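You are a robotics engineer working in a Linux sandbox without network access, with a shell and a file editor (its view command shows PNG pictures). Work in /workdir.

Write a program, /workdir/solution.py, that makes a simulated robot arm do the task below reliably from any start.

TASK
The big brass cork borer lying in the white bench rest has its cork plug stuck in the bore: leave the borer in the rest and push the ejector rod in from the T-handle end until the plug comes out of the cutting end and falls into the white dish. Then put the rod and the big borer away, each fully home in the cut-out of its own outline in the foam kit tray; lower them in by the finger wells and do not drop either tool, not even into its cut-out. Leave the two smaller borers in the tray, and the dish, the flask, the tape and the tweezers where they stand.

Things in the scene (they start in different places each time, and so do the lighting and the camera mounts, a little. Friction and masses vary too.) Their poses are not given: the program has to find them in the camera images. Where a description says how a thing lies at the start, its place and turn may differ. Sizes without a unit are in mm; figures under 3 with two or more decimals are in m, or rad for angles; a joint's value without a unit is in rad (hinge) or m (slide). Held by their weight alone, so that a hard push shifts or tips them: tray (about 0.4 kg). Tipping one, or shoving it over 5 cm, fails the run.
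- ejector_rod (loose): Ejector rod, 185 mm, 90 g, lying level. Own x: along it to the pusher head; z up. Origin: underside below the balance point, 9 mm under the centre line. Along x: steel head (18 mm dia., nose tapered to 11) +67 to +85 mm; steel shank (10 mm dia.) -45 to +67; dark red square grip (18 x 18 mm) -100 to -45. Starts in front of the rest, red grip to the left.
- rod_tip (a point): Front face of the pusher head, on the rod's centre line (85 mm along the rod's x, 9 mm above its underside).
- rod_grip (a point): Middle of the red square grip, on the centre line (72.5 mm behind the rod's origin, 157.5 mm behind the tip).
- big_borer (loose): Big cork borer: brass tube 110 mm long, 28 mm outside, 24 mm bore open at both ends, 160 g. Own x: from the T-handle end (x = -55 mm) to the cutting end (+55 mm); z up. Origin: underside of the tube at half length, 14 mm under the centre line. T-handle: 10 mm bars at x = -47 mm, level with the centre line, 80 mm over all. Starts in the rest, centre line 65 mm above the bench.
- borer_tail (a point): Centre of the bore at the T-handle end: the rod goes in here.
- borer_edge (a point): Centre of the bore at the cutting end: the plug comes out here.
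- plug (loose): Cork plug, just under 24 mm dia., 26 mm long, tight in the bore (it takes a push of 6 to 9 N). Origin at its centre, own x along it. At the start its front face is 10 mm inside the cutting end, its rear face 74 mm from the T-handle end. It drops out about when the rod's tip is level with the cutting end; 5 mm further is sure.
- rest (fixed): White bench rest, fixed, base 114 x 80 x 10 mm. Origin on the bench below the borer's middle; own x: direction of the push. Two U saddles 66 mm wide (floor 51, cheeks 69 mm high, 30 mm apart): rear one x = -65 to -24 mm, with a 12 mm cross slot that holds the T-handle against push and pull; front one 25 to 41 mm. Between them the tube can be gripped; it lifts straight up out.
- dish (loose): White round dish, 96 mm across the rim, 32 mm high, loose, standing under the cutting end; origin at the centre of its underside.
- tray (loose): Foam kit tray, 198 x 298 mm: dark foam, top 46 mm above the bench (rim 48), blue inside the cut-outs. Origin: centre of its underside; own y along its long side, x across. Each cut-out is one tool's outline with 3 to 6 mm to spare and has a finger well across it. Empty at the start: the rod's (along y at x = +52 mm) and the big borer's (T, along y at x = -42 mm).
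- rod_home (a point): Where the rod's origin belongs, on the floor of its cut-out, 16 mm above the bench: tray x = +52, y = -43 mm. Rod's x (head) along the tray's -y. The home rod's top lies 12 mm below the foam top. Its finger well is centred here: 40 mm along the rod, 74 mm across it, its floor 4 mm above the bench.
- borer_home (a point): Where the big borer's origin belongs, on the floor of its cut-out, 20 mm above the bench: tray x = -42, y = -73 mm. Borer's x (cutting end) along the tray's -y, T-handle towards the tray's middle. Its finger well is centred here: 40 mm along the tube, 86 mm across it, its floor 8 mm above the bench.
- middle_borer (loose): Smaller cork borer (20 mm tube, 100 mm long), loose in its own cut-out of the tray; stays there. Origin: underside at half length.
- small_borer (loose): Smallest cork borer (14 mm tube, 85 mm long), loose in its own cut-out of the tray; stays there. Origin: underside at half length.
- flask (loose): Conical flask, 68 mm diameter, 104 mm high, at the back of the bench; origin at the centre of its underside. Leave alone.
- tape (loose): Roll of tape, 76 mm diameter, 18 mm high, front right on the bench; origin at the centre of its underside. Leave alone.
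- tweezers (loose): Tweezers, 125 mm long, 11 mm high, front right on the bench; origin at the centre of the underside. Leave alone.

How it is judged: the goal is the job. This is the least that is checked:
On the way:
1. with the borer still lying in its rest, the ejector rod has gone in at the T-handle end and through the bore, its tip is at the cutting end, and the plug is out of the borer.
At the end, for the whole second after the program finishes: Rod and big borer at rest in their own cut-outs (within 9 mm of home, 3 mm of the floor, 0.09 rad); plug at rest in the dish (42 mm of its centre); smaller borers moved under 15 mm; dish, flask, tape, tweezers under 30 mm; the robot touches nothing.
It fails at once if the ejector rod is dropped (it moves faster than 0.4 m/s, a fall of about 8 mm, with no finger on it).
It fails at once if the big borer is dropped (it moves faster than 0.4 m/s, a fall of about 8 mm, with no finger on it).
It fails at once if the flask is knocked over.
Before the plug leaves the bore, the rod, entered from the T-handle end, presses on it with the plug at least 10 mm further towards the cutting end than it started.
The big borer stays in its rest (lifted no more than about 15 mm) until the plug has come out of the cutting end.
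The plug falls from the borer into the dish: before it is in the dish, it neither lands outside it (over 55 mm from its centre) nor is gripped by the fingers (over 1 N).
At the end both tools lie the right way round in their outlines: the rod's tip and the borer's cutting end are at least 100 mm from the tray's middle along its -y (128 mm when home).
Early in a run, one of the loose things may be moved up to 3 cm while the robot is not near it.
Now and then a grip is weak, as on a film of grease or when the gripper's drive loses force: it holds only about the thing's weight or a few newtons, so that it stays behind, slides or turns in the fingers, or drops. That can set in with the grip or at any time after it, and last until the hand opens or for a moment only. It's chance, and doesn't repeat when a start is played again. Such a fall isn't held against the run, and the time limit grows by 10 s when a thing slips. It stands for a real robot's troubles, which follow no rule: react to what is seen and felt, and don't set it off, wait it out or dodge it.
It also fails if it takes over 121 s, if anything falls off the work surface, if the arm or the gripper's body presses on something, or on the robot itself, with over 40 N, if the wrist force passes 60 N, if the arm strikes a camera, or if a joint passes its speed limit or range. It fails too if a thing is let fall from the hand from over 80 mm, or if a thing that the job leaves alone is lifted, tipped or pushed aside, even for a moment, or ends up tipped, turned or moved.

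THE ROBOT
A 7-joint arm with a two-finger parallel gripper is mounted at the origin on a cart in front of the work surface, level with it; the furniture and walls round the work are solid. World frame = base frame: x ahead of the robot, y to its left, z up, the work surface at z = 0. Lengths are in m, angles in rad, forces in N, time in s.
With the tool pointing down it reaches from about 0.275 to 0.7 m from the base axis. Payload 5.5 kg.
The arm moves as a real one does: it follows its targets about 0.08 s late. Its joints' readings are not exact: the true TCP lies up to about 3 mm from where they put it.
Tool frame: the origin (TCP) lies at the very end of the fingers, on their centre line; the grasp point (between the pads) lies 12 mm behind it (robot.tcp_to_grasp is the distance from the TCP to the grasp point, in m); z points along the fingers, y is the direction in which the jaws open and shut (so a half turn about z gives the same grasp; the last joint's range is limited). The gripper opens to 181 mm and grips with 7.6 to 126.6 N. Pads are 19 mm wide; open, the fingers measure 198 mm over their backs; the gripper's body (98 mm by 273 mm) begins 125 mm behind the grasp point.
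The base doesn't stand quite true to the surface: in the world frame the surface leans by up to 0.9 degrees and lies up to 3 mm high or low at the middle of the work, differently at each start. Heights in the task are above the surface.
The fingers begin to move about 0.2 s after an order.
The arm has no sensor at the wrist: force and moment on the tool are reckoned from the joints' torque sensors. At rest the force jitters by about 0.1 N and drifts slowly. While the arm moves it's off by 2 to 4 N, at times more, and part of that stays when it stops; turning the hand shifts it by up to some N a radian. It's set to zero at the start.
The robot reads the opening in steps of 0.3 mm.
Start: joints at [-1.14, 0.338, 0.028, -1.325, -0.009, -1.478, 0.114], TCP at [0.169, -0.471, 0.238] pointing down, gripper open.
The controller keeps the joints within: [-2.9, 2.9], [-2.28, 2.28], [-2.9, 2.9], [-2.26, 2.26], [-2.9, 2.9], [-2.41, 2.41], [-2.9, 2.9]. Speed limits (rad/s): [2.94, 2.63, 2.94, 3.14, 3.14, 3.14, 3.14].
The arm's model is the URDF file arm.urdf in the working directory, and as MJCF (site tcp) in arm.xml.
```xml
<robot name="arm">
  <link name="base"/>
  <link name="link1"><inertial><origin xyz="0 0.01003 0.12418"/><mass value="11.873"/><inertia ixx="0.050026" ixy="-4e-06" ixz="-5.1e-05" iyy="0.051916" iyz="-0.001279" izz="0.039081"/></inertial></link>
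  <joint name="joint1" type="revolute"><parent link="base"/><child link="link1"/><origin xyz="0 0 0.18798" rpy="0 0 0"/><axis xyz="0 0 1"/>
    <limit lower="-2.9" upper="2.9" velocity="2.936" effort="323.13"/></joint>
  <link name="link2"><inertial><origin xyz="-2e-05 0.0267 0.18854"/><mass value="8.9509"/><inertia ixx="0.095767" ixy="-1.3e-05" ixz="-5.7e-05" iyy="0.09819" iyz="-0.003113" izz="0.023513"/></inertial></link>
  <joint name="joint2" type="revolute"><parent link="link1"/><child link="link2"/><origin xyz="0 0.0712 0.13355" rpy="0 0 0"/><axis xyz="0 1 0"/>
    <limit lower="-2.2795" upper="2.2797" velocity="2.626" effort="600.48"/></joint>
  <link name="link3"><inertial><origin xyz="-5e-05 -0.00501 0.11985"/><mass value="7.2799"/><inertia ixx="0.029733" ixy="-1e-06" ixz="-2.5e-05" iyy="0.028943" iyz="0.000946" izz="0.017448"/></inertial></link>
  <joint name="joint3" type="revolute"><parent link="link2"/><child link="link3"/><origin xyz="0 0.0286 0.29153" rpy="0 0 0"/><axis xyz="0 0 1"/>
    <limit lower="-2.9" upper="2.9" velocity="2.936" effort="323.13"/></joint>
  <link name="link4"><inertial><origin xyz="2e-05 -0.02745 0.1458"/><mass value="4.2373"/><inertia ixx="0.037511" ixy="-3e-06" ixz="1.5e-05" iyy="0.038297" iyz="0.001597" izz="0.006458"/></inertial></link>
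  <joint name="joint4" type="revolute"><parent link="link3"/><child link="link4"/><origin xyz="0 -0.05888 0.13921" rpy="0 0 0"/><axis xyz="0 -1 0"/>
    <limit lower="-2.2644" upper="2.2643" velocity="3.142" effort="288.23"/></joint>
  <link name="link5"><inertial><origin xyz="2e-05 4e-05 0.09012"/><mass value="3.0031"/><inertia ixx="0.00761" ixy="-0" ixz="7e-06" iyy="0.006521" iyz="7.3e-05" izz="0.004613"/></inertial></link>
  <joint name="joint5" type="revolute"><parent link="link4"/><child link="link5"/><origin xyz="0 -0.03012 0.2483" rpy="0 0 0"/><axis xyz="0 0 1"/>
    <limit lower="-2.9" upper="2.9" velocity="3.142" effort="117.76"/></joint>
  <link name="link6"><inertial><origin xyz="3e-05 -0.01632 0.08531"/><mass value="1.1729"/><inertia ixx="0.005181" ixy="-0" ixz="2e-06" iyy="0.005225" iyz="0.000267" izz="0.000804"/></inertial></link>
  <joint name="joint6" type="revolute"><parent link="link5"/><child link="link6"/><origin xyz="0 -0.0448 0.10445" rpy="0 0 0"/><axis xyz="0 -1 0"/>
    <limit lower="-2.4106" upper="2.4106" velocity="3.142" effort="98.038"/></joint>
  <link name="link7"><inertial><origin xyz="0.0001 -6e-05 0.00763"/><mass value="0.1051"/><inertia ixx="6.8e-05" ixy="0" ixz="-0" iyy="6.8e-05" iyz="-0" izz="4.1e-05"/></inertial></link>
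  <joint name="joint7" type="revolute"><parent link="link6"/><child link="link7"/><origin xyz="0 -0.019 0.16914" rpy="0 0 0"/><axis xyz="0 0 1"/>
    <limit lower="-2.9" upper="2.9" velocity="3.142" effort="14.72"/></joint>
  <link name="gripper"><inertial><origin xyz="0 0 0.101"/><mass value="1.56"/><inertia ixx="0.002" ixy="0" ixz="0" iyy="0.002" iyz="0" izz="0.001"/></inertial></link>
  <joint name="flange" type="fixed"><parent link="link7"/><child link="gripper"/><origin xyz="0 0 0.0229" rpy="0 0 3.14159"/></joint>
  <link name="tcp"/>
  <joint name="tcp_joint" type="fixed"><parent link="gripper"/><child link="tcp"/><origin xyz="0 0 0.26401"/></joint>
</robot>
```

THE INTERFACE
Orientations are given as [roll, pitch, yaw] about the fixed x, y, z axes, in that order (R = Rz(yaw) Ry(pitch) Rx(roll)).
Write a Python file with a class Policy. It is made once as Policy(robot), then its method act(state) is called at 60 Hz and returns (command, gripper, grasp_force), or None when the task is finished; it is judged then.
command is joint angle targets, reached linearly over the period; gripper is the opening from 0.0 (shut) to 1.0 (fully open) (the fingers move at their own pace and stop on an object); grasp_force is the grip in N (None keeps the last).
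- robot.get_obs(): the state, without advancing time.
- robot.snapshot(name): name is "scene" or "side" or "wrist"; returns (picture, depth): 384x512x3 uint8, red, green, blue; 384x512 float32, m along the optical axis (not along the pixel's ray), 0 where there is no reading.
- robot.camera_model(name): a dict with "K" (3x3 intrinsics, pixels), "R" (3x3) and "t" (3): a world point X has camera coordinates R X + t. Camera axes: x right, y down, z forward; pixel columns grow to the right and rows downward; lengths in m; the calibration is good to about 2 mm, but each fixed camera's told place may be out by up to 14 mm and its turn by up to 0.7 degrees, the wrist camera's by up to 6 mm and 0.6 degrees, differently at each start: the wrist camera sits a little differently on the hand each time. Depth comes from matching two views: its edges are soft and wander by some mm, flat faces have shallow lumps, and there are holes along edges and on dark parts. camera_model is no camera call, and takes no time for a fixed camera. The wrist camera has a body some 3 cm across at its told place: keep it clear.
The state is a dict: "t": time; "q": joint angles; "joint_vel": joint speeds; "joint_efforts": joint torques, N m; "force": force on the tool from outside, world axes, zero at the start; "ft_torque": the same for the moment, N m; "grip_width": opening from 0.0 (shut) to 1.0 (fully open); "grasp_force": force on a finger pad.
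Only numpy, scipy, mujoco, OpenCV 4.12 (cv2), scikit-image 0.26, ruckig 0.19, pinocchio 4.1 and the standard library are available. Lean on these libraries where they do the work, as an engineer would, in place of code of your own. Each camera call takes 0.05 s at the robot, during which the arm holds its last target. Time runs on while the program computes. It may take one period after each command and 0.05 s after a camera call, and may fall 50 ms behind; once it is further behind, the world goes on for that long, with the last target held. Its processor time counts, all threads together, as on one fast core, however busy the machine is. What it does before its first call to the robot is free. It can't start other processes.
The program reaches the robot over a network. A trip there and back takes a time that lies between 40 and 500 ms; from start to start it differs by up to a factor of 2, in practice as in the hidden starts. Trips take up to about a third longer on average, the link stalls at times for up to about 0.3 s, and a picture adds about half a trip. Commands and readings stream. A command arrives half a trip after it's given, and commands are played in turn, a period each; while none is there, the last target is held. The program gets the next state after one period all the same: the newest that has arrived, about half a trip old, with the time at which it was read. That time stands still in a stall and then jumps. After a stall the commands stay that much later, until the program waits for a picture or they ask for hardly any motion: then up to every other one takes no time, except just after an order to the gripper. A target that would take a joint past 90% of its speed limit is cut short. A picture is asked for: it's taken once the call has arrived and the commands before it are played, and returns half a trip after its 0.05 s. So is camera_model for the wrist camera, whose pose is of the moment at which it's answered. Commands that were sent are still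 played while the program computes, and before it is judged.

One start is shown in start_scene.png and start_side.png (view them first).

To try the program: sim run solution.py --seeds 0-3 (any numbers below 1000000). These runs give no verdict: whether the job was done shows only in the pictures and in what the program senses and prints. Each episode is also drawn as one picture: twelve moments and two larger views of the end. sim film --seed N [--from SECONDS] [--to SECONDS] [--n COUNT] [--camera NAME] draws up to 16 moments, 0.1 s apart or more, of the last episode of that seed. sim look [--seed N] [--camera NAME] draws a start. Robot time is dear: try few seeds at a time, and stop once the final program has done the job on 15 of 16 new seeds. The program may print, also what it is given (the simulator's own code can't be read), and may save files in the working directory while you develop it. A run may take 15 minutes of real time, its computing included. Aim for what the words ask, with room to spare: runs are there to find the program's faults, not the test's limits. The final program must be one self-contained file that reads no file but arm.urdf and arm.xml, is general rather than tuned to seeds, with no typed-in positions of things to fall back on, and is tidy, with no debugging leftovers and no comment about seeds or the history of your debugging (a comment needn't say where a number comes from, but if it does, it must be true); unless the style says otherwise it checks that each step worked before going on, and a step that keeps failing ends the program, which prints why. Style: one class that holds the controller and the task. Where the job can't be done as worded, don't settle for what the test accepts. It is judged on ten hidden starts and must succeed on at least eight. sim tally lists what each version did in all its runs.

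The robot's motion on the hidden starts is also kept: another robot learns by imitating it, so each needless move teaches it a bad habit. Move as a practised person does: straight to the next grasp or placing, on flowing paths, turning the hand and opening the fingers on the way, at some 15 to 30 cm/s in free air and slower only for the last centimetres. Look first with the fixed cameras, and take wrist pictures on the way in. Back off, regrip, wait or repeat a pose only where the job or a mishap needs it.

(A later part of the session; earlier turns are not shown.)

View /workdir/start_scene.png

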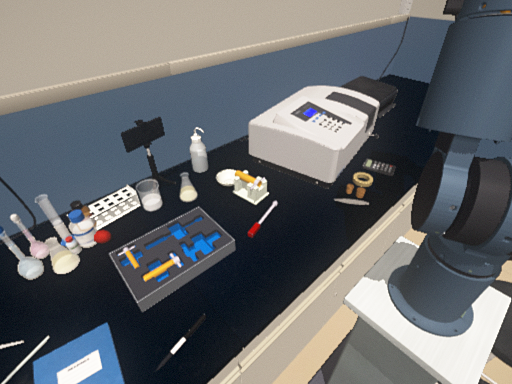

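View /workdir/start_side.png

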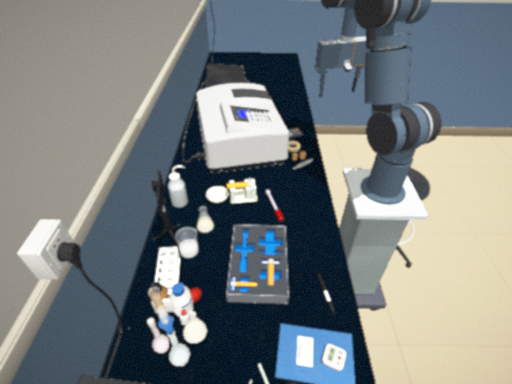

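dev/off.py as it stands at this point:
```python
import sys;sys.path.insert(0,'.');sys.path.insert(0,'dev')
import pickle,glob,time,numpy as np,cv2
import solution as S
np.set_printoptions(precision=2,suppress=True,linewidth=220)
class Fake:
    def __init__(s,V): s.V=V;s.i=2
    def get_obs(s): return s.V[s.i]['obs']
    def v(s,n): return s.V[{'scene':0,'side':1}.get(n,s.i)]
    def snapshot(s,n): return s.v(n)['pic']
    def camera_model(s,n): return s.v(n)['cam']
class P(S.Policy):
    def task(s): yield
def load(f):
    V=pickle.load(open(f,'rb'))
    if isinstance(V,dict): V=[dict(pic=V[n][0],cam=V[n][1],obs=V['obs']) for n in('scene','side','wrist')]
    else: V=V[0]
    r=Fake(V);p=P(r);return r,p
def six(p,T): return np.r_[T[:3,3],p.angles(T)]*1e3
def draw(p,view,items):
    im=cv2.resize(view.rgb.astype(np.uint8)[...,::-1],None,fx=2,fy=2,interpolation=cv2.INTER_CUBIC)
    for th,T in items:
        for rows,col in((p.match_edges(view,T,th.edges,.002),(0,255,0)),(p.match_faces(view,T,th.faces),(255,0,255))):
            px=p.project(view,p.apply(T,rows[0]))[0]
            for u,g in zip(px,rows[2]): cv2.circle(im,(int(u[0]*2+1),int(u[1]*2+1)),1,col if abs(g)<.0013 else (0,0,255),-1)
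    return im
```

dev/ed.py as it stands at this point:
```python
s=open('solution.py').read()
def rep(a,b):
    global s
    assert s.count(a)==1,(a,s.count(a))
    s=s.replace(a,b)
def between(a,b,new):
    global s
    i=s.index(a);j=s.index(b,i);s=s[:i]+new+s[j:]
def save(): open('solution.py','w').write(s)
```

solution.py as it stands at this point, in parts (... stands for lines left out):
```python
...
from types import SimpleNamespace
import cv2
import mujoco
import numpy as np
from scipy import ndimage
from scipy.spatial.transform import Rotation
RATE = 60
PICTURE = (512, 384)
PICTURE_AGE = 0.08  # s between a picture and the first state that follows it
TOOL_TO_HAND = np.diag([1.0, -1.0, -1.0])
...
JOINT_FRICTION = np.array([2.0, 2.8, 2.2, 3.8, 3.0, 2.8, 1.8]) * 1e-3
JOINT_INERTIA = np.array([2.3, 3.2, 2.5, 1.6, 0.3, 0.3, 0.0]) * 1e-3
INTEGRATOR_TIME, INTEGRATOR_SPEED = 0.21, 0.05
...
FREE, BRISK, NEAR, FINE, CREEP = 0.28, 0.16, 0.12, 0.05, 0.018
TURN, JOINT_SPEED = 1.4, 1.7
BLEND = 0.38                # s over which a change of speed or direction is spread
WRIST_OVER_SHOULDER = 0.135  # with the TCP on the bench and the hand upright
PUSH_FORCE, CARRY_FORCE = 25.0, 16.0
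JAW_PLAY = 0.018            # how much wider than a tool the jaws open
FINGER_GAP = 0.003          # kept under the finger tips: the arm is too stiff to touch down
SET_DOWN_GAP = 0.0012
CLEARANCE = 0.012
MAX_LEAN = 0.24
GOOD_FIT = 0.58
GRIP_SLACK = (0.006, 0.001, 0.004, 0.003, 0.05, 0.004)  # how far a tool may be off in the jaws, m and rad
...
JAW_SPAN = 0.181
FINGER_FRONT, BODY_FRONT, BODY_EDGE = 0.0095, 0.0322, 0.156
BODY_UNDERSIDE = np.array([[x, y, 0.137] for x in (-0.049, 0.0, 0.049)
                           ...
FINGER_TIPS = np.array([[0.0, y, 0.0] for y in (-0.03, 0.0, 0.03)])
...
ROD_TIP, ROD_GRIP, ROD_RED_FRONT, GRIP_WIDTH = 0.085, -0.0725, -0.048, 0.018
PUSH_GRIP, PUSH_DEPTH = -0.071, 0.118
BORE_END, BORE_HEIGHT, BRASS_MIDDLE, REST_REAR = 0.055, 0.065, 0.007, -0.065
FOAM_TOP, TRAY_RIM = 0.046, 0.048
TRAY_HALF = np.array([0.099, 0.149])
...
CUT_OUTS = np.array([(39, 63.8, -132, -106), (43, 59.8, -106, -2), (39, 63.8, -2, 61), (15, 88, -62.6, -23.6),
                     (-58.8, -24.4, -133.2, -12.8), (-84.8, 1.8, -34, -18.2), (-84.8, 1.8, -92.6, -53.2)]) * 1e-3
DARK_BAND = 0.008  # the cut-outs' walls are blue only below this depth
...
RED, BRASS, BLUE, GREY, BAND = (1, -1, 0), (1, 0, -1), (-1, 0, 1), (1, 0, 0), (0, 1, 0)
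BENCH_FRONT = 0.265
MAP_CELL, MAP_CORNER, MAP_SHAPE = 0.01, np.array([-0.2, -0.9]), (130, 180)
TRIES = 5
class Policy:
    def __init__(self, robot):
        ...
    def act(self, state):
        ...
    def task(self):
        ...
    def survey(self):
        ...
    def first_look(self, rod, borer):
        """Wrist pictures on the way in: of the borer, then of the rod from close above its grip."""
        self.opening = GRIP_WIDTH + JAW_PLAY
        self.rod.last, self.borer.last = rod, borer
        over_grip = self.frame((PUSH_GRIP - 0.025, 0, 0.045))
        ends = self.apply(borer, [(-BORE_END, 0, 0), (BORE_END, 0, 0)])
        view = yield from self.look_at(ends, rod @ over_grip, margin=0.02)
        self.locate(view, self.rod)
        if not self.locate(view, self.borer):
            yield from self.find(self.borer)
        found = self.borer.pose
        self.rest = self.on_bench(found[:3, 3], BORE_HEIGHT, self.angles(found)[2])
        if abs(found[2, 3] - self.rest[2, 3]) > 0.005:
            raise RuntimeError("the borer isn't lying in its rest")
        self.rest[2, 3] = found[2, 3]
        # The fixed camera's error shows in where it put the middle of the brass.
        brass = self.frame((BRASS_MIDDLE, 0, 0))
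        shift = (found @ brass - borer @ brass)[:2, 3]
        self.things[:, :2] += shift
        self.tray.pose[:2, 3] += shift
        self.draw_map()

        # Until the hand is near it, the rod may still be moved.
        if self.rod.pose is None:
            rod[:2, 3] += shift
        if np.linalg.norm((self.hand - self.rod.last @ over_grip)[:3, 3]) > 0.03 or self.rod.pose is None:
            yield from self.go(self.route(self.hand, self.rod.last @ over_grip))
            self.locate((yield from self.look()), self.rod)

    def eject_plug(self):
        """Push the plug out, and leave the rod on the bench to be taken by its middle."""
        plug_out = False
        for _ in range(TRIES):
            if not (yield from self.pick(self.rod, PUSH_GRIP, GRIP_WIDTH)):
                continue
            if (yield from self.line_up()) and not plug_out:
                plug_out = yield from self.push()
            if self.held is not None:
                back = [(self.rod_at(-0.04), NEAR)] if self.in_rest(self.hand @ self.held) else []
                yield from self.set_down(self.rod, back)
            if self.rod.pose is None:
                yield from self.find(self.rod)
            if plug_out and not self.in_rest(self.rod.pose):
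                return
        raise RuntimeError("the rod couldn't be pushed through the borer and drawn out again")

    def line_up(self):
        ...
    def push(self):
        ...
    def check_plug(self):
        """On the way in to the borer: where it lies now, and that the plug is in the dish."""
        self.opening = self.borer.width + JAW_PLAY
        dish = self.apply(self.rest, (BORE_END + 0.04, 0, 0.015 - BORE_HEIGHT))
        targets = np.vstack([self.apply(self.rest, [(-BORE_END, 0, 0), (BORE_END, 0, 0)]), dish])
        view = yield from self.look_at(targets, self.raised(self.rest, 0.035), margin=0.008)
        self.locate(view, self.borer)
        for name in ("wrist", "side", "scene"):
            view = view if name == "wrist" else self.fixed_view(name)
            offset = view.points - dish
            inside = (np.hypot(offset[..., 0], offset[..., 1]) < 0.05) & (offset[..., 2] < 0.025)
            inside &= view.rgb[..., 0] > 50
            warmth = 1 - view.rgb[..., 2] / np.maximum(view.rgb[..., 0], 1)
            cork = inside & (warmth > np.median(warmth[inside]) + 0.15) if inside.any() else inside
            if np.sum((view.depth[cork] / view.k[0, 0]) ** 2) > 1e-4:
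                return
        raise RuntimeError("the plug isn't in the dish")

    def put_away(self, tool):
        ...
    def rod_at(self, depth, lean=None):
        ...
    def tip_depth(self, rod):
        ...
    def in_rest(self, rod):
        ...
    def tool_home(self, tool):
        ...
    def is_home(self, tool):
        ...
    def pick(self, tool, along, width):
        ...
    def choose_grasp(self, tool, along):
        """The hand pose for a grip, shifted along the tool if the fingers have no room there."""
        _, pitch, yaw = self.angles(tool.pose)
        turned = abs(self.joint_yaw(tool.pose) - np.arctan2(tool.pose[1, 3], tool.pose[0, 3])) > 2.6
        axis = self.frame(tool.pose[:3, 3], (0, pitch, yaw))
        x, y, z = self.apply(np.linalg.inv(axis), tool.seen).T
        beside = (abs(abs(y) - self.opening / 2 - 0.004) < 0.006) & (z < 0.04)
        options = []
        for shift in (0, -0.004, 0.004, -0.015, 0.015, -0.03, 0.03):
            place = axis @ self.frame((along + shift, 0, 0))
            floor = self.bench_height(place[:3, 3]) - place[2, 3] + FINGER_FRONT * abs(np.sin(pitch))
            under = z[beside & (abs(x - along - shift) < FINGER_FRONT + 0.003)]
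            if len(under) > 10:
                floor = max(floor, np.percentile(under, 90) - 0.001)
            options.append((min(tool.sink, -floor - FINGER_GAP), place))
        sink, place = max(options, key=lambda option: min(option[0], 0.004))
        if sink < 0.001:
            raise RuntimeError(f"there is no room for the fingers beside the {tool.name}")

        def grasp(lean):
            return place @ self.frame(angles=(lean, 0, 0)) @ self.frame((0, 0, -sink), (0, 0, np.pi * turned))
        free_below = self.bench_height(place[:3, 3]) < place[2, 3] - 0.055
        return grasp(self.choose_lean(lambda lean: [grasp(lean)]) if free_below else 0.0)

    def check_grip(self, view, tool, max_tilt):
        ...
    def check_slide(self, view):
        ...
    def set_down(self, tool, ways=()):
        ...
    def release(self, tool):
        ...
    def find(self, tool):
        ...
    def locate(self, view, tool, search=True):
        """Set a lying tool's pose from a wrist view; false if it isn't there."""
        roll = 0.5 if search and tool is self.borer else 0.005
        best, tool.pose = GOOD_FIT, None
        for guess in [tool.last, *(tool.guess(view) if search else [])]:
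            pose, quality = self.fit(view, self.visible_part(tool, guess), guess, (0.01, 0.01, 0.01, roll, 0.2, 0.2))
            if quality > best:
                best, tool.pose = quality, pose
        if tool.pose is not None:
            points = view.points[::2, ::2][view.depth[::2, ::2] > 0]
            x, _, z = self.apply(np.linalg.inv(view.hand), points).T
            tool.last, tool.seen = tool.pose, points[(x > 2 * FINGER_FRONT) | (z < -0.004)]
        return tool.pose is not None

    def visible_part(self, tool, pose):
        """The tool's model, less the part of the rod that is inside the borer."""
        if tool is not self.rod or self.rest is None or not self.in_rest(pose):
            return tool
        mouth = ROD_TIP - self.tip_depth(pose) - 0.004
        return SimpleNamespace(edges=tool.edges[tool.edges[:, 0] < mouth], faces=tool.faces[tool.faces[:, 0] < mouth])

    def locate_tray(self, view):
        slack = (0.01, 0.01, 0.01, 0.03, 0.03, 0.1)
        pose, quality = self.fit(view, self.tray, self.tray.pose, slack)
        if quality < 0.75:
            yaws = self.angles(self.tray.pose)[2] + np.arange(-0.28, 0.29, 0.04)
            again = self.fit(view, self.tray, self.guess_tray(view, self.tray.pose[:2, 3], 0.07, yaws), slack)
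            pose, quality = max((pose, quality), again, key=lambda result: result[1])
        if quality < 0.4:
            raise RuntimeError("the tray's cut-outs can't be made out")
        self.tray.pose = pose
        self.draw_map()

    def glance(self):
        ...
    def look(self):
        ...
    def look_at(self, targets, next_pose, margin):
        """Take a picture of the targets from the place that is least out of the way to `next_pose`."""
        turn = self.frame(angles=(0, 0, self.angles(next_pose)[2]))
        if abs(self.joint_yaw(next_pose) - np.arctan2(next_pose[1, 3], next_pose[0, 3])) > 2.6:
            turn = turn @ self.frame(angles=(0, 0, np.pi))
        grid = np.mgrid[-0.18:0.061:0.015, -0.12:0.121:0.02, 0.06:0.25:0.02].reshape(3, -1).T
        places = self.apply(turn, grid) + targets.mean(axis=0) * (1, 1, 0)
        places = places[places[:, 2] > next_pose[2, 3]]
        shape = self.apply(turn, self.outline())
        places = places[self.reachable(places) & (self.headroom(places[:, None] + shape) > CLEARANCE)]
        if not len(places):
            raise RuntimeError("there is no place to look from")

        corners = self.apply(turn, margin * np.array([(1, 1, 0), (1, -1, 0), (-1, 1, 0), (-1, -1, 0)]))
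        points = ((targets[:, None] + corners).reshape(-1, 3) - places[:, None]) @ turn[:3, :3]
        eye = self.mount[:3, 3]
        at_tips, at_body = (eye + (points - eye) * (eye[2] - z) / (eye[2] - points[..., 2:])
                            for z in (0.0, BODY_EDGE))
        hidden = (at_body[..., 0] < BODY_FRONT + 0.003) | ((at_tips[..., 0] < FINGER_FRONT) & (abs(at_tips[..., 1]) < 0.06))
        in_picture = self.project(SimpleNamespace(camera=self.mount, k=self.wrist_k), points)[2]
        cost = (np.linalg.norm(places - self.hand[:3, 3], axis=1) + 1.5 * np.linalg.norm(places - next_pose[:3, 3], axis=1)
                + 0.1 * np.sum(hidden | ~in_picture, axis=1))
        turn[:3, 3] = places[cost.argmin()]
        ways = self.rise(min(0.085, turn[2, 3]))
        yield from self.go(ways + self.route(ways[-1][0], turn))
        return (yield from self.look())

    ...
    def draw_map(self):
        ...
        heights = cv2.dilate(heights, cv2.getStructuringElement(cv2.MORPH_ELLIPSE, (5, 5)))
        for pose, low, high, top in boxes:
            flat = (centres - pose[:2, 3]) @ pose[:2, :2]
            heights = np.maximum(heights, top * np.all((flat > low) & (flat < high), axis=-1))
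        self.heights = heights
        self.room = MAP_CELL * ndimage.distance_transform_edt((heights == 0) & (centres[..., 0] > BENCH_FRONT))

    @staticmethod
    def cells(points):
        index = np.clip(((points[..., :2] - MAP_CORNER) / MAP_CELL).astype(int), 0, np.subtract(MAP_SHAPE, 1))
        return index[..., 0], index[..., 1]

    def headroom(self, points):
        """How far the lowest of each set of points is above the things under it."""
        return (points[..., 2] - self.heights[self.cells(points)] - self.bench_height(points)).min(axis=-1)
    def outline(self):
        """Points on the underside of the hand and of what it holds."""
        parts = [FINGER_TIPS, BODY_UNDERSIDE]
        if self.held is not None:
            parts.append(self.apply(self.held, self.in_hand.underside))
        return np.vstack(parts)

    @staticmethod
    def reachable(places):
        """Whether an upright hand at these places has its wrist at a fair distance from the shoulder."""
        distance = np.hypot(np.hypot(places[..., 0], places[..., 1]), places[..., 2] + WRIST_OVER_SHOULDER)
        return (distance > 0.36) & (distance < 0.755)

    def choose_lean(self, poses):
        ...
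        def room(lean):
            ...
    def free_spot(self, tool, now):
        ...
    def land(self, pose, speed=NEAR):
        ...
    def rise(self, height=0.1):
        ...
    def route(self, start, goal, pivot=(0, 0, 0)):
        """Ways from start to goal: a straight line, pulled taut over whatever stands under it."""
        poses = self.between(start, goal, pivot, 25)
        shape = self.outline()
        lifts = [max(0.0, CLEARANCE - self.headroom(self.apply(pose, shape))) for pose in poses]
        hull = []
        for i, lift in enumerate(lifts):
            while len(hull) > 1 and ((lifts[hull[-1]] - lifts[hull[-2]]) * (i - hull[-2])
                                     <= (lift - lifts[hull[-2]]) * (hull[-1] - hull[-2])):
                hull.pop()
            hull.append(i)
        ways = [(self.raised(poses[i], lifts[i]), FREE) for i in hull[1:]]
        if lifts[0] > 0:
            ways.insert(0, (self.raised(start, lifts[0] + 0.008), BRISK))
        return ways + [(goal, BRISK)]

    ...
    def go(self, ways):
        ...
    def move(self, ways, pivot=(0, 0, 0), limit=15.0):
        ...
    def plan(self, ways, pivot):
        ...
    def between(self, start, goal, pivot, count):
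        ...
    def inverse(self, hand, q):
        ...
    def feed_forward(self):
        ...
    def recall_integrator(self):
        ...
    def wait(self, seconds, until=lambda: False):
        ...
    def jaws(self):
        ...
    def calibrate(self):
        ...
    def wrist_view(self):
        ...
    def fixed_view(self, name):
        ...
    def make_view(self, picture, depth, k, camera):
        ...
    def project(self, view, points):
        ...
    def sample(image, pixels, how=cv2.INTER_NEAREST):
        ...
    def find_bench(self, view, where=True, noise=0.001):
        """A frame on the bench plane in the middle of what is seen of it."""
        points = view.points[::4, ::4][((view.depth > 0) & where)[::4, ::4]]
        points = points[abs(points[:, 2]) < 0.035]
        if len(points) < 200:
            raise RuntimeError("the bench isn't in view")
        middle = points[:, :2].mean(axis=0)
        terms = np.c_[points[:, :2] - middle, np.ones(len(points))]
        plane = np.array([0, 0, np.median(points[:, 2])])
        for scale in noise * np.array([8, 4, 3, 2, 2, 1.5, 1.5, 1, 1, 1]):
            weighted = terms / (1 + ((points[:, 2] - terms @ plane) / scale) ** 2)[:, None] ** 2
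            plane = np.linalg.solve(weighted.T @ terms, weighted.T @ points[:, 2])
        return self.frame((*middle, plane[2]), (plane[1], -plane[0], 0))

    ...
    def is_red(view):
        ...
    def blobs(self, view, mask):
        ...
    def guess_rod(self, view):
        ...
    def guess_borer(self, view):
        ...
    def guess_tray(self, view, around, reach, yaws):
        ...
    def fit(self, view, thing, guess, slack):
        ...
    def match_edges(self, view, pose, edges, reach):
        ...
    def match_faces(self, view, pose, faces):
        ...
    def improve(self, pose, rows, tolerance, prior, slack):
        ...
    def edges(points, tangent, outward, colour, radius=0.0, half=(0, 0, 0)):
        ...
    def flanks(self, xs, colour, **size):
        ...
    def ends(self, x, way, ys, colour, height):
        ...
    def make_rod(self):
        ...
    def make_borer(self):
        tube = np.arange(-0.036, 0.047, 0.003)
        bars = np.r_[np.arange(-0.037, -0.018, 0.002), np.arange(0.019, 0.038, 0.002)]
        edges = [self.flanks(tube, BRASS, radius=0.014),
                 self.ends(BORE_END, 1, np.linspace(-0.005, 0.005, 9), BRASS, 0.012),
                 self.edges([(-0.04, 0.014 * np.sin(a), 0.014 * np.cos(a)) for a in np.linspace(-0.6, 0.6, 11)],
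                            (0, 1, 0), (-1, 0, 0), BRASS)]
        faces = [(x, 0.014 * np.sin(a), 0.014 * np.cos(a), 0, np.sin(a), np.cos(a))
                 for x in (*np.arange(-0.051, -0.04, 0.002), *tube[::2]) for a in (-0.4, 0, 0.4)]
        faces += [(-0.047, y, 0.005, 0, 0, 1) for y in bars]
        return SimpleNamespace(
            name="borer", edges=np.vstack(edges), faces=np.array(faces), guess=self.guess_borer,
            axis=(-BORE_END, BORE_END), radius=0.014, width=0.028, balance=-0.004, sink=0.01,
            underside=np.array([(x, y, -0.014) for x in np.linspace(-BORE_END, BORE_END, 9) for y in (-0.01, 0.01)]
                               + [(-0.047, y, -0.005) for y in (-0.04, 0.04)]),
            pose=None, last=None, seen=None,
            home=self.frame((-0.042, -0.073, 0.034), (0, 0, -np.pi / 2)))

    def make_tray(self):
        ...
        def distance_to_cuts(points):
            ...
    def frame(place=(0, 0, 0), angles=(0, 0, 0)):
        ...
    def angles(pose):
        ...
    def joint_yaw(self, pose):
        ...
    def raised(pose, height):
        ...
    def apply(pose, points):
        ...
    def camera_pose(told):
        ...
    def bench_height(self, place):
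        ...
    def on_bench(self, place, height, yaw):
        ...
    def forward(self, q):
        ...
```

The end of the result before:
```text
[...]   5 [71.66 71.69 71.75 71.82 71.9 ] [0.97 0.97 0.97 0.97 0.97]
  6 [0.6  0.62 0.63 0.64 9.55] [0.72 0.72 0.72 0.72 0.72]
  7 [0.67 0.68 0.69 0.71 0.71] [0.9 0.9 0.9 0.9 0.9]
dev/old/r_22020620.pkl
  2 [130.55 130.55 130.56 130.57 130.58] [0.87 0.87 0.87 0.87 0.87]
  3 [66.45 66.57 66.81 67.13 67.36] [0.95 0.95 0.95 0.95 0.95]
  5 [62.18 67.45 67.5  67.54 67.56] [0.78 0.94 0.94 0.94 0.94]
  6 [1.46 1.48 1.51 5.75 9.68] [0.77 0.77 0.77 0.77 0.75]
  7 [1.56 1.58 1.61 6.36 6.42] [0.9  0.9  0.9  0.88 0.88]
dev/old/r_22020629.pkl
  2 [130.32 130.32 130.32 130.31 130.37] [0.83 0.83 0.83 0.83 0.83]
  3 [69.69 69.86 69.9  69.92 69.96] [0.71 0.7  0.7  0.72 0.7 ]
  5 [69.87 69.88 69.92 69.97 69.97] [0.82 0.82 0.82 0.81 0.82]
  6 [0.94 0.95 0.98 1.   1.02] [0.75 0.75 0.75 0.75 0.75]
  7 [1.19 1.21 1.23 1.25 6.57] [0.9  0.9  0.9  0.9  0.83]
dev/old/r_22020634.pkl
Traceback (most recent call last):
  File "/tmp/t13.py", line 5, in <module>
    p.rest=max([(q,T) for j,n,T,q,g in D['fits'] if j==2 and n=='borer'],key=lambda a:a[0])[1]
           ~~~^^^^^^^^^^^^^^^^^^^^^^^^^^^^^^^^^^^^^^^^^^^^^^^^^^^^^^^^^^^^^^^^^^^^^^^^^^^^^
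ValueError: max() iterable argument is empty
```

```bash
cd /workdir; cat > /tmp/t14.py <<'E'
import sys;sys.path.insert(0,'dev')
from off import *
D=pickle.load(open('dev/old/r_22020637.pkl','rb'));p=P(Fake([D['V'][0]]*3));p.heights=D['heights']
best=lambda nn:max([(q,T) for j,n,T,q,g in D['fits'] if j==2 and n==nn],key=lambda a:a[0])[1]
p.rest=best('borer');p.in_hand=p.rod;p.held=p.frame((.071,0,.006));p.lean=-.24
a=p.raised(best('rod')@np.linalg.inv(p.held),.04);sh=p.outline()
for T in p.between(a,p.rod_at(-.042),(.156,0,.006),9):
    X=p.apply(T,sh);h=p.heights[p.cells(X)];k=(X[:,2]-h).argmin();print(T[:3,3]*1e3,sh[k]*1e3,X[k]*1e3,h[k]*1e3)
print((p.heights[72:82,76:86].T[::-1]*1e3).astype(int))
E
python /tmp/t14.py
```

```text
[551.93  61.48  44.21] [156.   0.  -3.] [562.38 -94.17  40.92] 121.5832382440567
[524.39  69.19  46.5 ] [156.   0.  -3.] [563.57 -81.8   42.95] 0.0
[498.25  71.55  48.79] [156.   0.  -3.] [564.8  -69.53  45.  ] 0.0
[474.49  68.9   51.09] [156.   0.  -3.] [566.09 -57.35  47.05] 0.0
[454.    61.79  53.4 ] [156.   0.  -3.] [567.45 -45.24  49.11] 0.0
[437.57  50.91  55.71] [ 0. 30.  0.] [453.44  75.95  51.11] 0.0
[425.82  37.08  58.03] [ 0. 30.  0.] [436.67  64.5   52.52] 0.0
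[419.22  21.24  60.36] [ 0. 30.  0.] [424.72  50.03  53.94] 0.0
[418.08   4.39  62.69] [ 0. 30.  0.] [418.09  33.49  55.37] 0.0
[[  0   0   0   0   0   0   0  79  79  79]
 [  0   0   0   0   0   0   0   0   0   0]
 [  0   0   0   0   0   0   0   0   0   0]
 [  0   0   0   0   0   0   0   0   0   0]
 [  0   0   0   0   0   0   0   0  98 194]
 [  0   0   0  68 121 148 202 203 205 205]
 [116 197 197 197 200 203 204 204 208 208]
 [201 204 204 205 205 205 205 207 208 209]
 [204 204 205 205 207 207 207 208 212 212]
 [205 205 205 206 208 208 209 213 217 220]]
```

```bash
cd /workdir; python - <<'E'
import sys;sys.path.insert(0,'dev')
from ed import *
rep("""        shape = self.outline()
        lifts = [max(0.0, CLEARANCE - self.headroom(self.apply(pose, shape))) for pose in poses]
""","""        points = np.array([self.apply(pose, self.outline()) for pose in poses])
        # What starts beside a tall thing, within the map's margin, leaves it sideways.
        leaving = np.linalg.norm((points - points[0])[..., :2], axis=-1) < 0.025
        points[leaving & (self.heights[self.cells(points[0])] > 0.11), 2] = np.inf
        lifts = np.maximum(0.0, CLEARANCE - self.headroom(points))
""")
rep("""        axis = self.frame(tool.pose[:3, 3], (0, pitch, yaw))
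""","""        axis = self.frame(tool.pose[:3, 3], (0, np.clip(pitch, -0.35, 0.35), yaw))
""")
rep("""            place = axis @ self.frame((along + shift, 0, 0))
""","""            place = axis.copy()
            place[:3, 3] = self.apply(tool.pose, (along + shift, 0, 0))
            x, y, z = self.apply(np.linalg.inv(place), tool.seen).T
""")
rep("""        x, y, z = self.apply(np.linalg.inv(axis), tool.seen).T
        beside = (abs(abs(y) - self.opening / 2 - 0.004) < 0.006) & (z < 0.04)
""","")
rep("under = z[beside & (abs(x - along - shift) < FINGER_FRONT + 0.003)]","under = z[(abs(abs(y) - self.opening / 2 - 0.004) < 0.006) & (abs(x) < FINGER_FRONT + 0.003) & (z < 0.06)]")
rep("""        _, pitch, yaw = self.angles(tool.pose)
        turned = abs(self.joint_yaw(tool.pose) - np.arctan2(tool.pose[1, 3], tool.pose[0, 3])) > 2.6
""","""        _, pitch, yaw = self.angles(tool.pose)
        half_turn = self.half_turn(tool.pose)
""")
rep("(0, 0, np.pi * turned))","(0, 0, half_turn))")
rep("""        turn = self.frame(angles=(0, 0, self.angles(next_pose)[2]))
        if abs(self.joint_yaw(next_pose) - np.arctan2(next_pose[1, 3], next_pose[0, 3])) > 2.6:
            turn = turn @ self.frame(angles=(0, 0, np.pi))
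""","""        turn = self.frame(angles=(0, 0, self.angles(next_pose)[2] + self.half_turn(next_pose)))
""")
rep("    @staticmethod\n    def raised",'''    def half_turn(self, pose):
        """The half turn, or none, that keeps a hand lined up with `pose` in the last joint's range."""
        return np.pi * (abs(self.joint_yaw(pose) - np.arctan2(pose[1, 3], pose[0, 3])) > 2.6)

    @staticmethod
    def raised''')
rep("balance=-0.004","balance=-0.005")
rep("over_grip = self.frame((PUSH_GRIP - 0.025, 0, 0.045))","over_grip = self.frame((PUSH_GRIP - 0.005, 0, 0.04))")
rep("""        if self.rod.pose is None:
            rod[:2, 3] += shift
""","""        if self.rod.pose is None:
            self.rod.last = self.frame((*shift, 0)) @ rod
""")
rep('''"""A frame on the bench plane in the middle of what is seen of it."""''','''"""A frame on the bench plane in the middle of what is seen of it, if that is enough."""''')
rep("""        if len(points) < 200:
            raise RuntimeError("the bench isn't in view")
""","""        if len(points) < 600:
            return self.bench
""")
rep("""        self.tray.pose = pose
        self.draw_map()
""","""        self.tray.pose = pose
        self.bench = pose @ self.frame(angles=(0, 0, -self.angles(pose)[2]))
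        self.draw_map()
""")
rep("""        self.locate(view, self.borer)
        for name""","""        self.locate(view, self.borer)
        tall = self.surroundings(view)
        tall = tall[(tall[:, 2] > TRAY_RIM + 0.015) & (tall[:, 2] < view.hand[2, 3] + 0.05)]
        self.things = np.vstack([self.things, tall])  # such as the flask, which may have been moved
        self.draw_map()
        for name""")
between("            points = view.points[::2, ::2][view.depth","        return tool.pose is not None","""            tool.last, tool.seen = tool.pose, self.surroundings(view)
""")
rep("    def visible_part(",'''    def surroundings(self, view):
        """The points of a wrist view, without those on and behind the hand's own parts."""
        points = view.points[::2, ::2][view.depth[::2, ::2] > 0]
        x, _, z = self.apply(np.linalg.inv(view.hand), points).T
        return points[(z < -0.004) | ((x > 2 * FINGER_FRONT) & (z < 0.06))]

    def visible_part(''')
rep("""        tall = self.surroundings(view)
        tall = tall[(tall[:, 2] > TRAY_RIM + 0.015) & (tall[:, 2] < view.hand[2, 3] + 0.05)]
        self.things = np.vstack([self.things, tall])  # such as the flask, which may have been moved
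""","""        # The flask stands near the borer's way to the tray, and may have been moved.
        points = self.surroundings(view)
        ahead = self.apply(np.linalg.inv(view.hand), points)[:, 0] > 2 * FINGER_FRONT
        self.things = np.vstack([self.things, points[ahead & (points[:, 2] > TRAY_RIM + 0.015)]])
""")
save()
E
mv dev/r_*.pkl dev/old; python dev/mk.py dev/final_look.py; sim run dev/run.py --seeds 10-15 | tee /tmp/out.txt | grep -v " tray \| locate .*\[1.0\]$"
```

```text
seed 10: ran (36.57 s, 1.68 s of it while the program computed)
  peaks (forces smoothed over 0.04 s; joint_speed as a share of its limit): {'wrist_N': 5.24, 'joint_speed': 0.54}
  printed:
    dev/r_22108763002.pkl
    4.6 locate rod [  535.1    67.1     9.3    -0.1    12.7 -1830.4] [0.68, 0.97]
    4.6 locate borer [674.7  54.6  63.7  12.1  16.6 -56.1] [0.15, 0.53, 0.99]
    6.2 locate rod [  534.4    65.6     9.2    -0.2     5.6 -1833.9] [0.96, 0.96]
    7.9 pick rod True w 17.8 F 24.9 roll 0.00
    10.3 grip True [66.9 -0.   5.8  0.  -0.6  0. ] [66.2  0.5  5.5  0.   2.  -0.4] 0.84
    13.6 slide True 66.5 [0.91, 0.91]
    13.6 push True 118.3 lean -0.06
    16.7 locate rod [496.3  64.4   9.7   8.7  17.1 -66.6] [0.9]
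    18.4 pick rod True w 9.6 F 10.2 roll -0.00
    20.8 grip True [-0.3  0.   5.5  8.7  0.7 -0. ] [-1.1  0.1  5.6  8.7 -3.4 -0.1] 0.76
    23.1 locate rod [  573.4   341.5    26.1    -8.5    13.5 -1403.2] [0.9]
    23.1 home rod True [-0.3  0.1 -0.1 -0.2  1.7  2.8]
    25.5 locate borer [675.2  53.5  62.8  19.   15.2 -56.6] [0.99, 0.53, 0.99]
    27.6 pick borer True w 28.1 F 16.1 roll -0.18
    30.2 grip True [  4.6   0.   10.3 199.1   1.1   0. ] [  4.    0.2  10.3 199.1   1.2   0.1] 0.90
    32.5 locate borer [  484.8   297.1    36.1   -10.2    11.4 -1410.1] [0.87]
    32.5 home borer True [-0.5 -0.2 -0.  -0.1  0.1 -1.9]
    33.4 DONE
    34.8 home rod True [ 0.4  0.8 -0.2  0.1 -0.6 10.8]
    34.8 home borer True [ 0.2  0.1 -0.2  2.7  5.3 -2.6]
    34.8 END
seed 11: ran (44.86 s, 1.79 s of it while the program computed)
  peaks (forces smoothed over 0.04 s; joint_speed as a share of its limit): {'wrist_N': 15.55, 'joint_speed': 0.54}
  printed:
    dev/r_22108777223.pkl
    5.2 locate rod [  522.8   126.3     3.9     0.1    -3.6 -1500.5] [0.88, 0.68]
    5.2 locate borer [642.1 101.6  59.4   0.1  14.  173.2] [0.53, 0.53, 0.96]
    6.9 locate rod [  523.8   126.3     4.1     0.1    -3.2 -1505.2] [0.98, 0.98]
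    8.6 pick rod True w 17.8 F 19.0 roll -0.00
    11.2 grip True [66.6 -0.   5.2  0.  -0.4  0. ] [66.7  0.2  4.7 -0.   1.1  0.1] 0.95
    14.6 slide True 66.7 [0.94, 0.93]
    14.6 push True 118.0 lean 0.00
    17.8 locate rod [465.4  70.9   4.3  -3.8  -3.6 170.2] [0.98]
    19.6 pick rod True w 9.6 F 16.0 roll 0.00
    22.6 grip True [-0.6  0.   5.8 -3.8  1.3  0. ] [ -0.8  -0.2   3.9  -3.8 -60.2  -0.4] 0.76
    25.0 locate rod [  570.5   412.1    18.2    -8.7    -4.6 -1417.9] [0.9]
    25.0 home rod True [-0.9 -1.2  0.  -0.5  2.1  1.9]
    27.8 locate borer [644.   99.2  60.5   5.6  -0.2 167.5] [0.94, 0.51, 0.96]
    29.8 pick borer True w 28.4 F 13.1 roll 0.00
    30.4 MOVE ABORTED force [639.   98.4  50.5]
    31.9 MOVE ABORTED lost [609.9 149.9  90. ]
    33.3 locate borer [641.6 100.6  60.1 -13.9 -10.9 169.6] [0.87, 0.49, 0.87]
    35.1 pick borer True w 27.9 F 16.0 roll 0.00
    38.1 grip True [  4.9  -0.   10.2 -14.1   0.5   0. ] [  5.9   0.1  10.3 -14.1   8.    0.2] 0.88
    40.6 locate borer [  482.2   366.     27.1   -11.4    -6.4 -1421.8] [0.9]
    40.6 home borer True [ 1.8  0.  -0.3 -1.  -3.1 -3.4]
    41.5 DONE
    43.0 home rod True [ 0.1 -0.6 -0.3 -1.4  3.   7. ]
    43.0 home borer True [ 2.6 -0.8 -0.2 -7.3  2.6  3.6]
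    43.0 END
seed 12: ran (41.75 s, 1.72 s of it while the program computed)
  peaks (forces smoothed over 0.04 s; joint_speed as a share of its limit): {'wrist_N': 4.51, 'joint_speed': 0.54}
  printed:
    dev/r_22108848557.pkl
    4.4 locate rod False [0.35]
    4.4 locate borer [567.2  62.2  65.2   2.8  -0.6 -16.3] [0.55, 0.55, 0.94]
    6.1 locate rod [  411.7   158.4     7.1    -0.1    -6.6 -1303.1] [0.27, 0.97]
    8.0 pick rod True w 17.8 F 25.3 roll -0.00
    10.2 grip True [71.  -0.   5.3  0.  -0.4  0. ] [71.1  0.6  5.3  0.   2.6 -0.5] 0.77
    13.4 slide True 70.5 [0.92, 0.92]
    13.4 push True 117.5 lean 0.00
    16.7 locate rod [ 387.5   50.3    8.1   -0.2   -9.5 -517.5] [0.97]
    18.3 pick rod True w 9.6 F 16.1 roll 0.00
    19.5 MOVE ABORTED lost [398.3  62.1  48.7]
    21.1 locate rod [ 385.8   50.4    7.1   -3.7   -6.7 -517.4] [0.94, 0.94]
    23.2 pick rod True w 9.6 F 9.9 roll 0.00
    25.9 grip True [-0.2  0.   5.6 -4.1  0.5  0. ] [-0.6  0.1  6.4 -4.1 -4.   0.2] 0.77
    28.2 locate rod [  609.2   318.     23.3    10.6    -2.6 -1686.1] [0.84]
    28.2 home rod True [ 1.  -0.4  0.1  0.2  4.9  8.2]
    30.9 locate borer [568.1  62.7  64.1   7.1  -1.6 -15.3] [0.93, 0.53, 0.93]
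    32.9 pick borer True w 27.9 F 16.0 roll 0.00
    35.6 grip True [4.9 0.  9.8 7.1 0.4 0. ] [ 5.1  0.3 10.7  7.1 -8.3  0. ] 0.88
    37.9 locate borer [  511.7   300.6    31.7     8.9    -5.8 -1690.9] [0.88]
    37.9 home borer True [ 0.7  0.8 -0.1  1.3  0.9  5.3]
    38.7 DONE
    40.1 home rod True [-0.8  0.4 -0.4 -0.7  3.  19.4]
    40.1 home borer True [ 1.  -0.4 -0.1 -4.9  2.8 -6.2]
    40.1 END
seed 13: ran (36.93 s, 1.58 s of it while the program computed)
  peaks (forces smoothed over 0.04 s; joint_speed as a share of its limit): {'wrist_N': 6.45, 'joint_speed': 0.54}
  printed:
    dev/r_22108850335.pkl
    4.4 locate rod [  448.     64.7     7.9     0.2     8.4 -1636.9] [0.55, 0.94]
    4.4 locate borer [650.1  21.4  60.3   2.   24.7  44.4] [0.53, 0.54, 0.99]
    6.1 locate rod [  448.6    64.7     7.9     0.1     5.9 -1644.9] [0.82, 0.7]
    7.8 pick rod True w 17.8 F 25.3 roll 0.00
    10.2 grip True [66.2 -0.   6.1  0.   0.5  0. ] [66.3  0.3  6.   0.   2.5  0.1] 0.94
    13.4 slide True 66.1 [0.94, 0.94]
    13.4 push True 117.8 lean -0.24
    16.6 locate rod [455.7  43.3   8.1   5.6  10.2  37.4] [0.97]
    18.3 pick rod True w 9.6 F 16.0 roll -0.00
    20.9 grip True [-0.4 -0.   5.8  5.4  0.9 -0. ] [-0.2  0.   5.5  5.4 -3.7  0.1] 0.77
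    23.3 locate rod [  568.3   333.8    23.4   -19.6     4.9 -1569.6] [0.9]
    23.3 home rod True [ 0.1 -0.6 -0.1 -0.9  0.2  0.7]
    26.0 locate borer [651.   20.7  60.5  28.1  20.1  40.2] [0.96, 0.53, 0.96, 0.0, 0.0]
    28.0 pick borer True w 28.1 F 16.1 roll -0.24
    30.8 grip True [  4.9   0.   10.2 267.9   0.3   0. ] [  4.6   0.1   8.6 267.9 -12.3  -3.1] 0.86
    33.0 locate borer [  474.7   304.7    33.5     8.4     5.7 -1565.4] [0.88]
    33.0 home borer True [-0.3 -0.1 -0.2 27.4 -2.1  4.6]
    33.8 DONE
    35.2 home rod True [ 1.   0.  -0.2 -0.9 -0.6 14.3]
    35.2 home borer True [ 1.1  0.1 -0.  -2.7 -0.6  5. ]
    35.2 END
seed 14: ran (41.48 s, 1.68 s of it while the program computed)
  peaks (forces smoothed over 0.04 s; joint_speed as a share of its limit): {'wrist_N': 10.6, 'joint_speed': 0.54}
  printed:
    dev/r_22121662882.pkl
    4.4 locate rod [  573.     49.8     8.1     0.      0.6 -1558.1] [0.38, 0.92]
    4.4 locate borer [676.4   2.2  64.6  15.9  -0.1  39.5] [0.1, 0.53, 0.97]
    6.0 locate rod [  572.7    48.      7.7     0.1    -1.6 -1556.9] [0.97, 0.97]
    7.6 pick rod True w 17.8 F 18.6 roll -0.00
    9.9 grip True [70.8 -0.   4.4  0.  -0.2  0. ] [71.   0.3  4.1  0.   4.3 -1.2] 0.95
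    13.1 slide True 70.8 [0.92, 0.92]
    13.1 push True 117.8 lean -0.24
    16.3 locate rod [482.1  39.9   7.7  -2.7  -2.9  30.2] [0.97]
    18.0 pick rod True w 9.6 F 16.0 roll 0.00
    20.8 grip True [-1.2 -0.   5.4 -2.8  2.   0. ] [-1.5  0.2  5.2 -2.8 -3.2 -0. ] 0.75
    23.0 locate rod [  540.    395.     21.4     5.8    -5.7 -1645.4] [0.9]
    23.0 home rod True [-0.9 -0.3 -0.  -0.1 -1.9  4.3]
    25.8 locate borer [676.6   1.9  63.6  19.3   3.2  44.6] [0.97, 0.51, 0.97]
    27.8 pick borer True w 28.4 F 13.5 roll -0.24
    29.1 MOVE ABORTED lost [658.   22.2  97.7]
    30.3 locate borer [674.8   1.7  64.   -2.2  -5.5  45.1] [0.91, 0.5, 0.92]
    32.1 pick borer True w 28.1 F 16.1 roll -0.24
    35.2 grip True [  5.    0.   10.  237.9   0.1   0. ] [  5.5   0.3   9.9 237.9   6.7   1.8] 0.90
    37.5 locate borer [  443.8   372.1    30.2     5.      7.1 -1652.2] [0.85]
    37.5 home borer True [ 0.2 -0.1 -0.  -1.3 11.1  0.1]
    38.4 DONE
    39.8 home rod True [-0.4  0.1 -0.2  0.6 -1.9 12.4]
    39.8 home borer True [ 0.8  0.2 -0.1  2.9  1.9 -2.8]
    39.8 END
seed 15: ran (38.57 s, 1.52 s of it while the program computed)
  peaks (forces smoothed over 0.04 s; joint_speed as a share of its limit): {'wrist_N': 3.68, 'joint_speed': 0.54}
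  printed:
    dev/r_22122296858.pkl
    4.8 locate rod [  439.8    75.1     2.6    -0.3    16.8 -1431.1] [0.94, 0.94]
    4.8 locate borer [672.1 105.9  60.   18.8   3.3  21.1] [0.53, 0.51, 0.99]
    7.0 locate rod [  459.5    91.      4.     -0.2    13.4 -1434.1] [0.09, 0.96]
    8.7 pick rod True w 17.8 F 25.2 roll 0.00
    11.2 grip True [71.1 -0.   5.9  0.  -0.1  0. ] [70.6  0.5  5.7 -0.   2.5 -1.1] 0.66
    14.5 slide True 70.8 [0.94, 0.93]
    14.5 push True 118.3 lean 0.00
    17.8 locate rod [492.9 102.7   4.3  11.7  -2.   27.5] [0.72]
    19.5 pick rod True w 9.6 F 16.0 roll 0.00
    22.2 grip True [-0.4 -0.   5.9 11.3  0.8  0. ] [ 0.4  0.3  5.5 11.3 -4.5  0.1] 0.73
    24.6 locate rod [  602.9   351.3    22.5     2.4    12.5 -1388.5] [0.9]
    24.6 home rod True [-1.1 -0.2 -0.2 -1.4  1.5  1.8]
    27.2 locate borer [671.5 104.2  58.7  21.7  -0.9  16.5] [0.99, 0.53, 0.99]
    29.3 pick borer True w 27.9 F 16.0 roll 0.00
    32.0 grip True [ 5.   0.  10.2 22.1  0.   0. ] [ 5.3  0.2 11.5 22.1 -4.1  0.1] 0.88
    34.4 locate borer [  515.7   303.4    31.2     3.1    13.1 -1396.5] [0.88]
    34.4 home borer True [ 0.7  0.9 -0.2 -1.  -1.4 -7.7]
    35.3 DONE
    36.8 home rod True [-0.7  0.5 -0.5 -2.7  1.7  3.1]
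    36.8 home borer True [  1.1  -0.2  -0.1   2.3   0.2 -11.4]
    36.8 END
seed 10 drawn, picture: /workdir/pics/film_24_10.png
seed 11 drawn, picture: /workdir/pics/film_24_11.png
seed 12 drawn, picture: /workdir/pics/film_24_12.png
seed 13 drawn, picture: /workdir/pics/film_24_13.png
seed 14 drawn, picture: /workdir/pics/film_24_14.png
seed 15 drawn, picture: /workdir/pics/film_24_15.png
6 run
```

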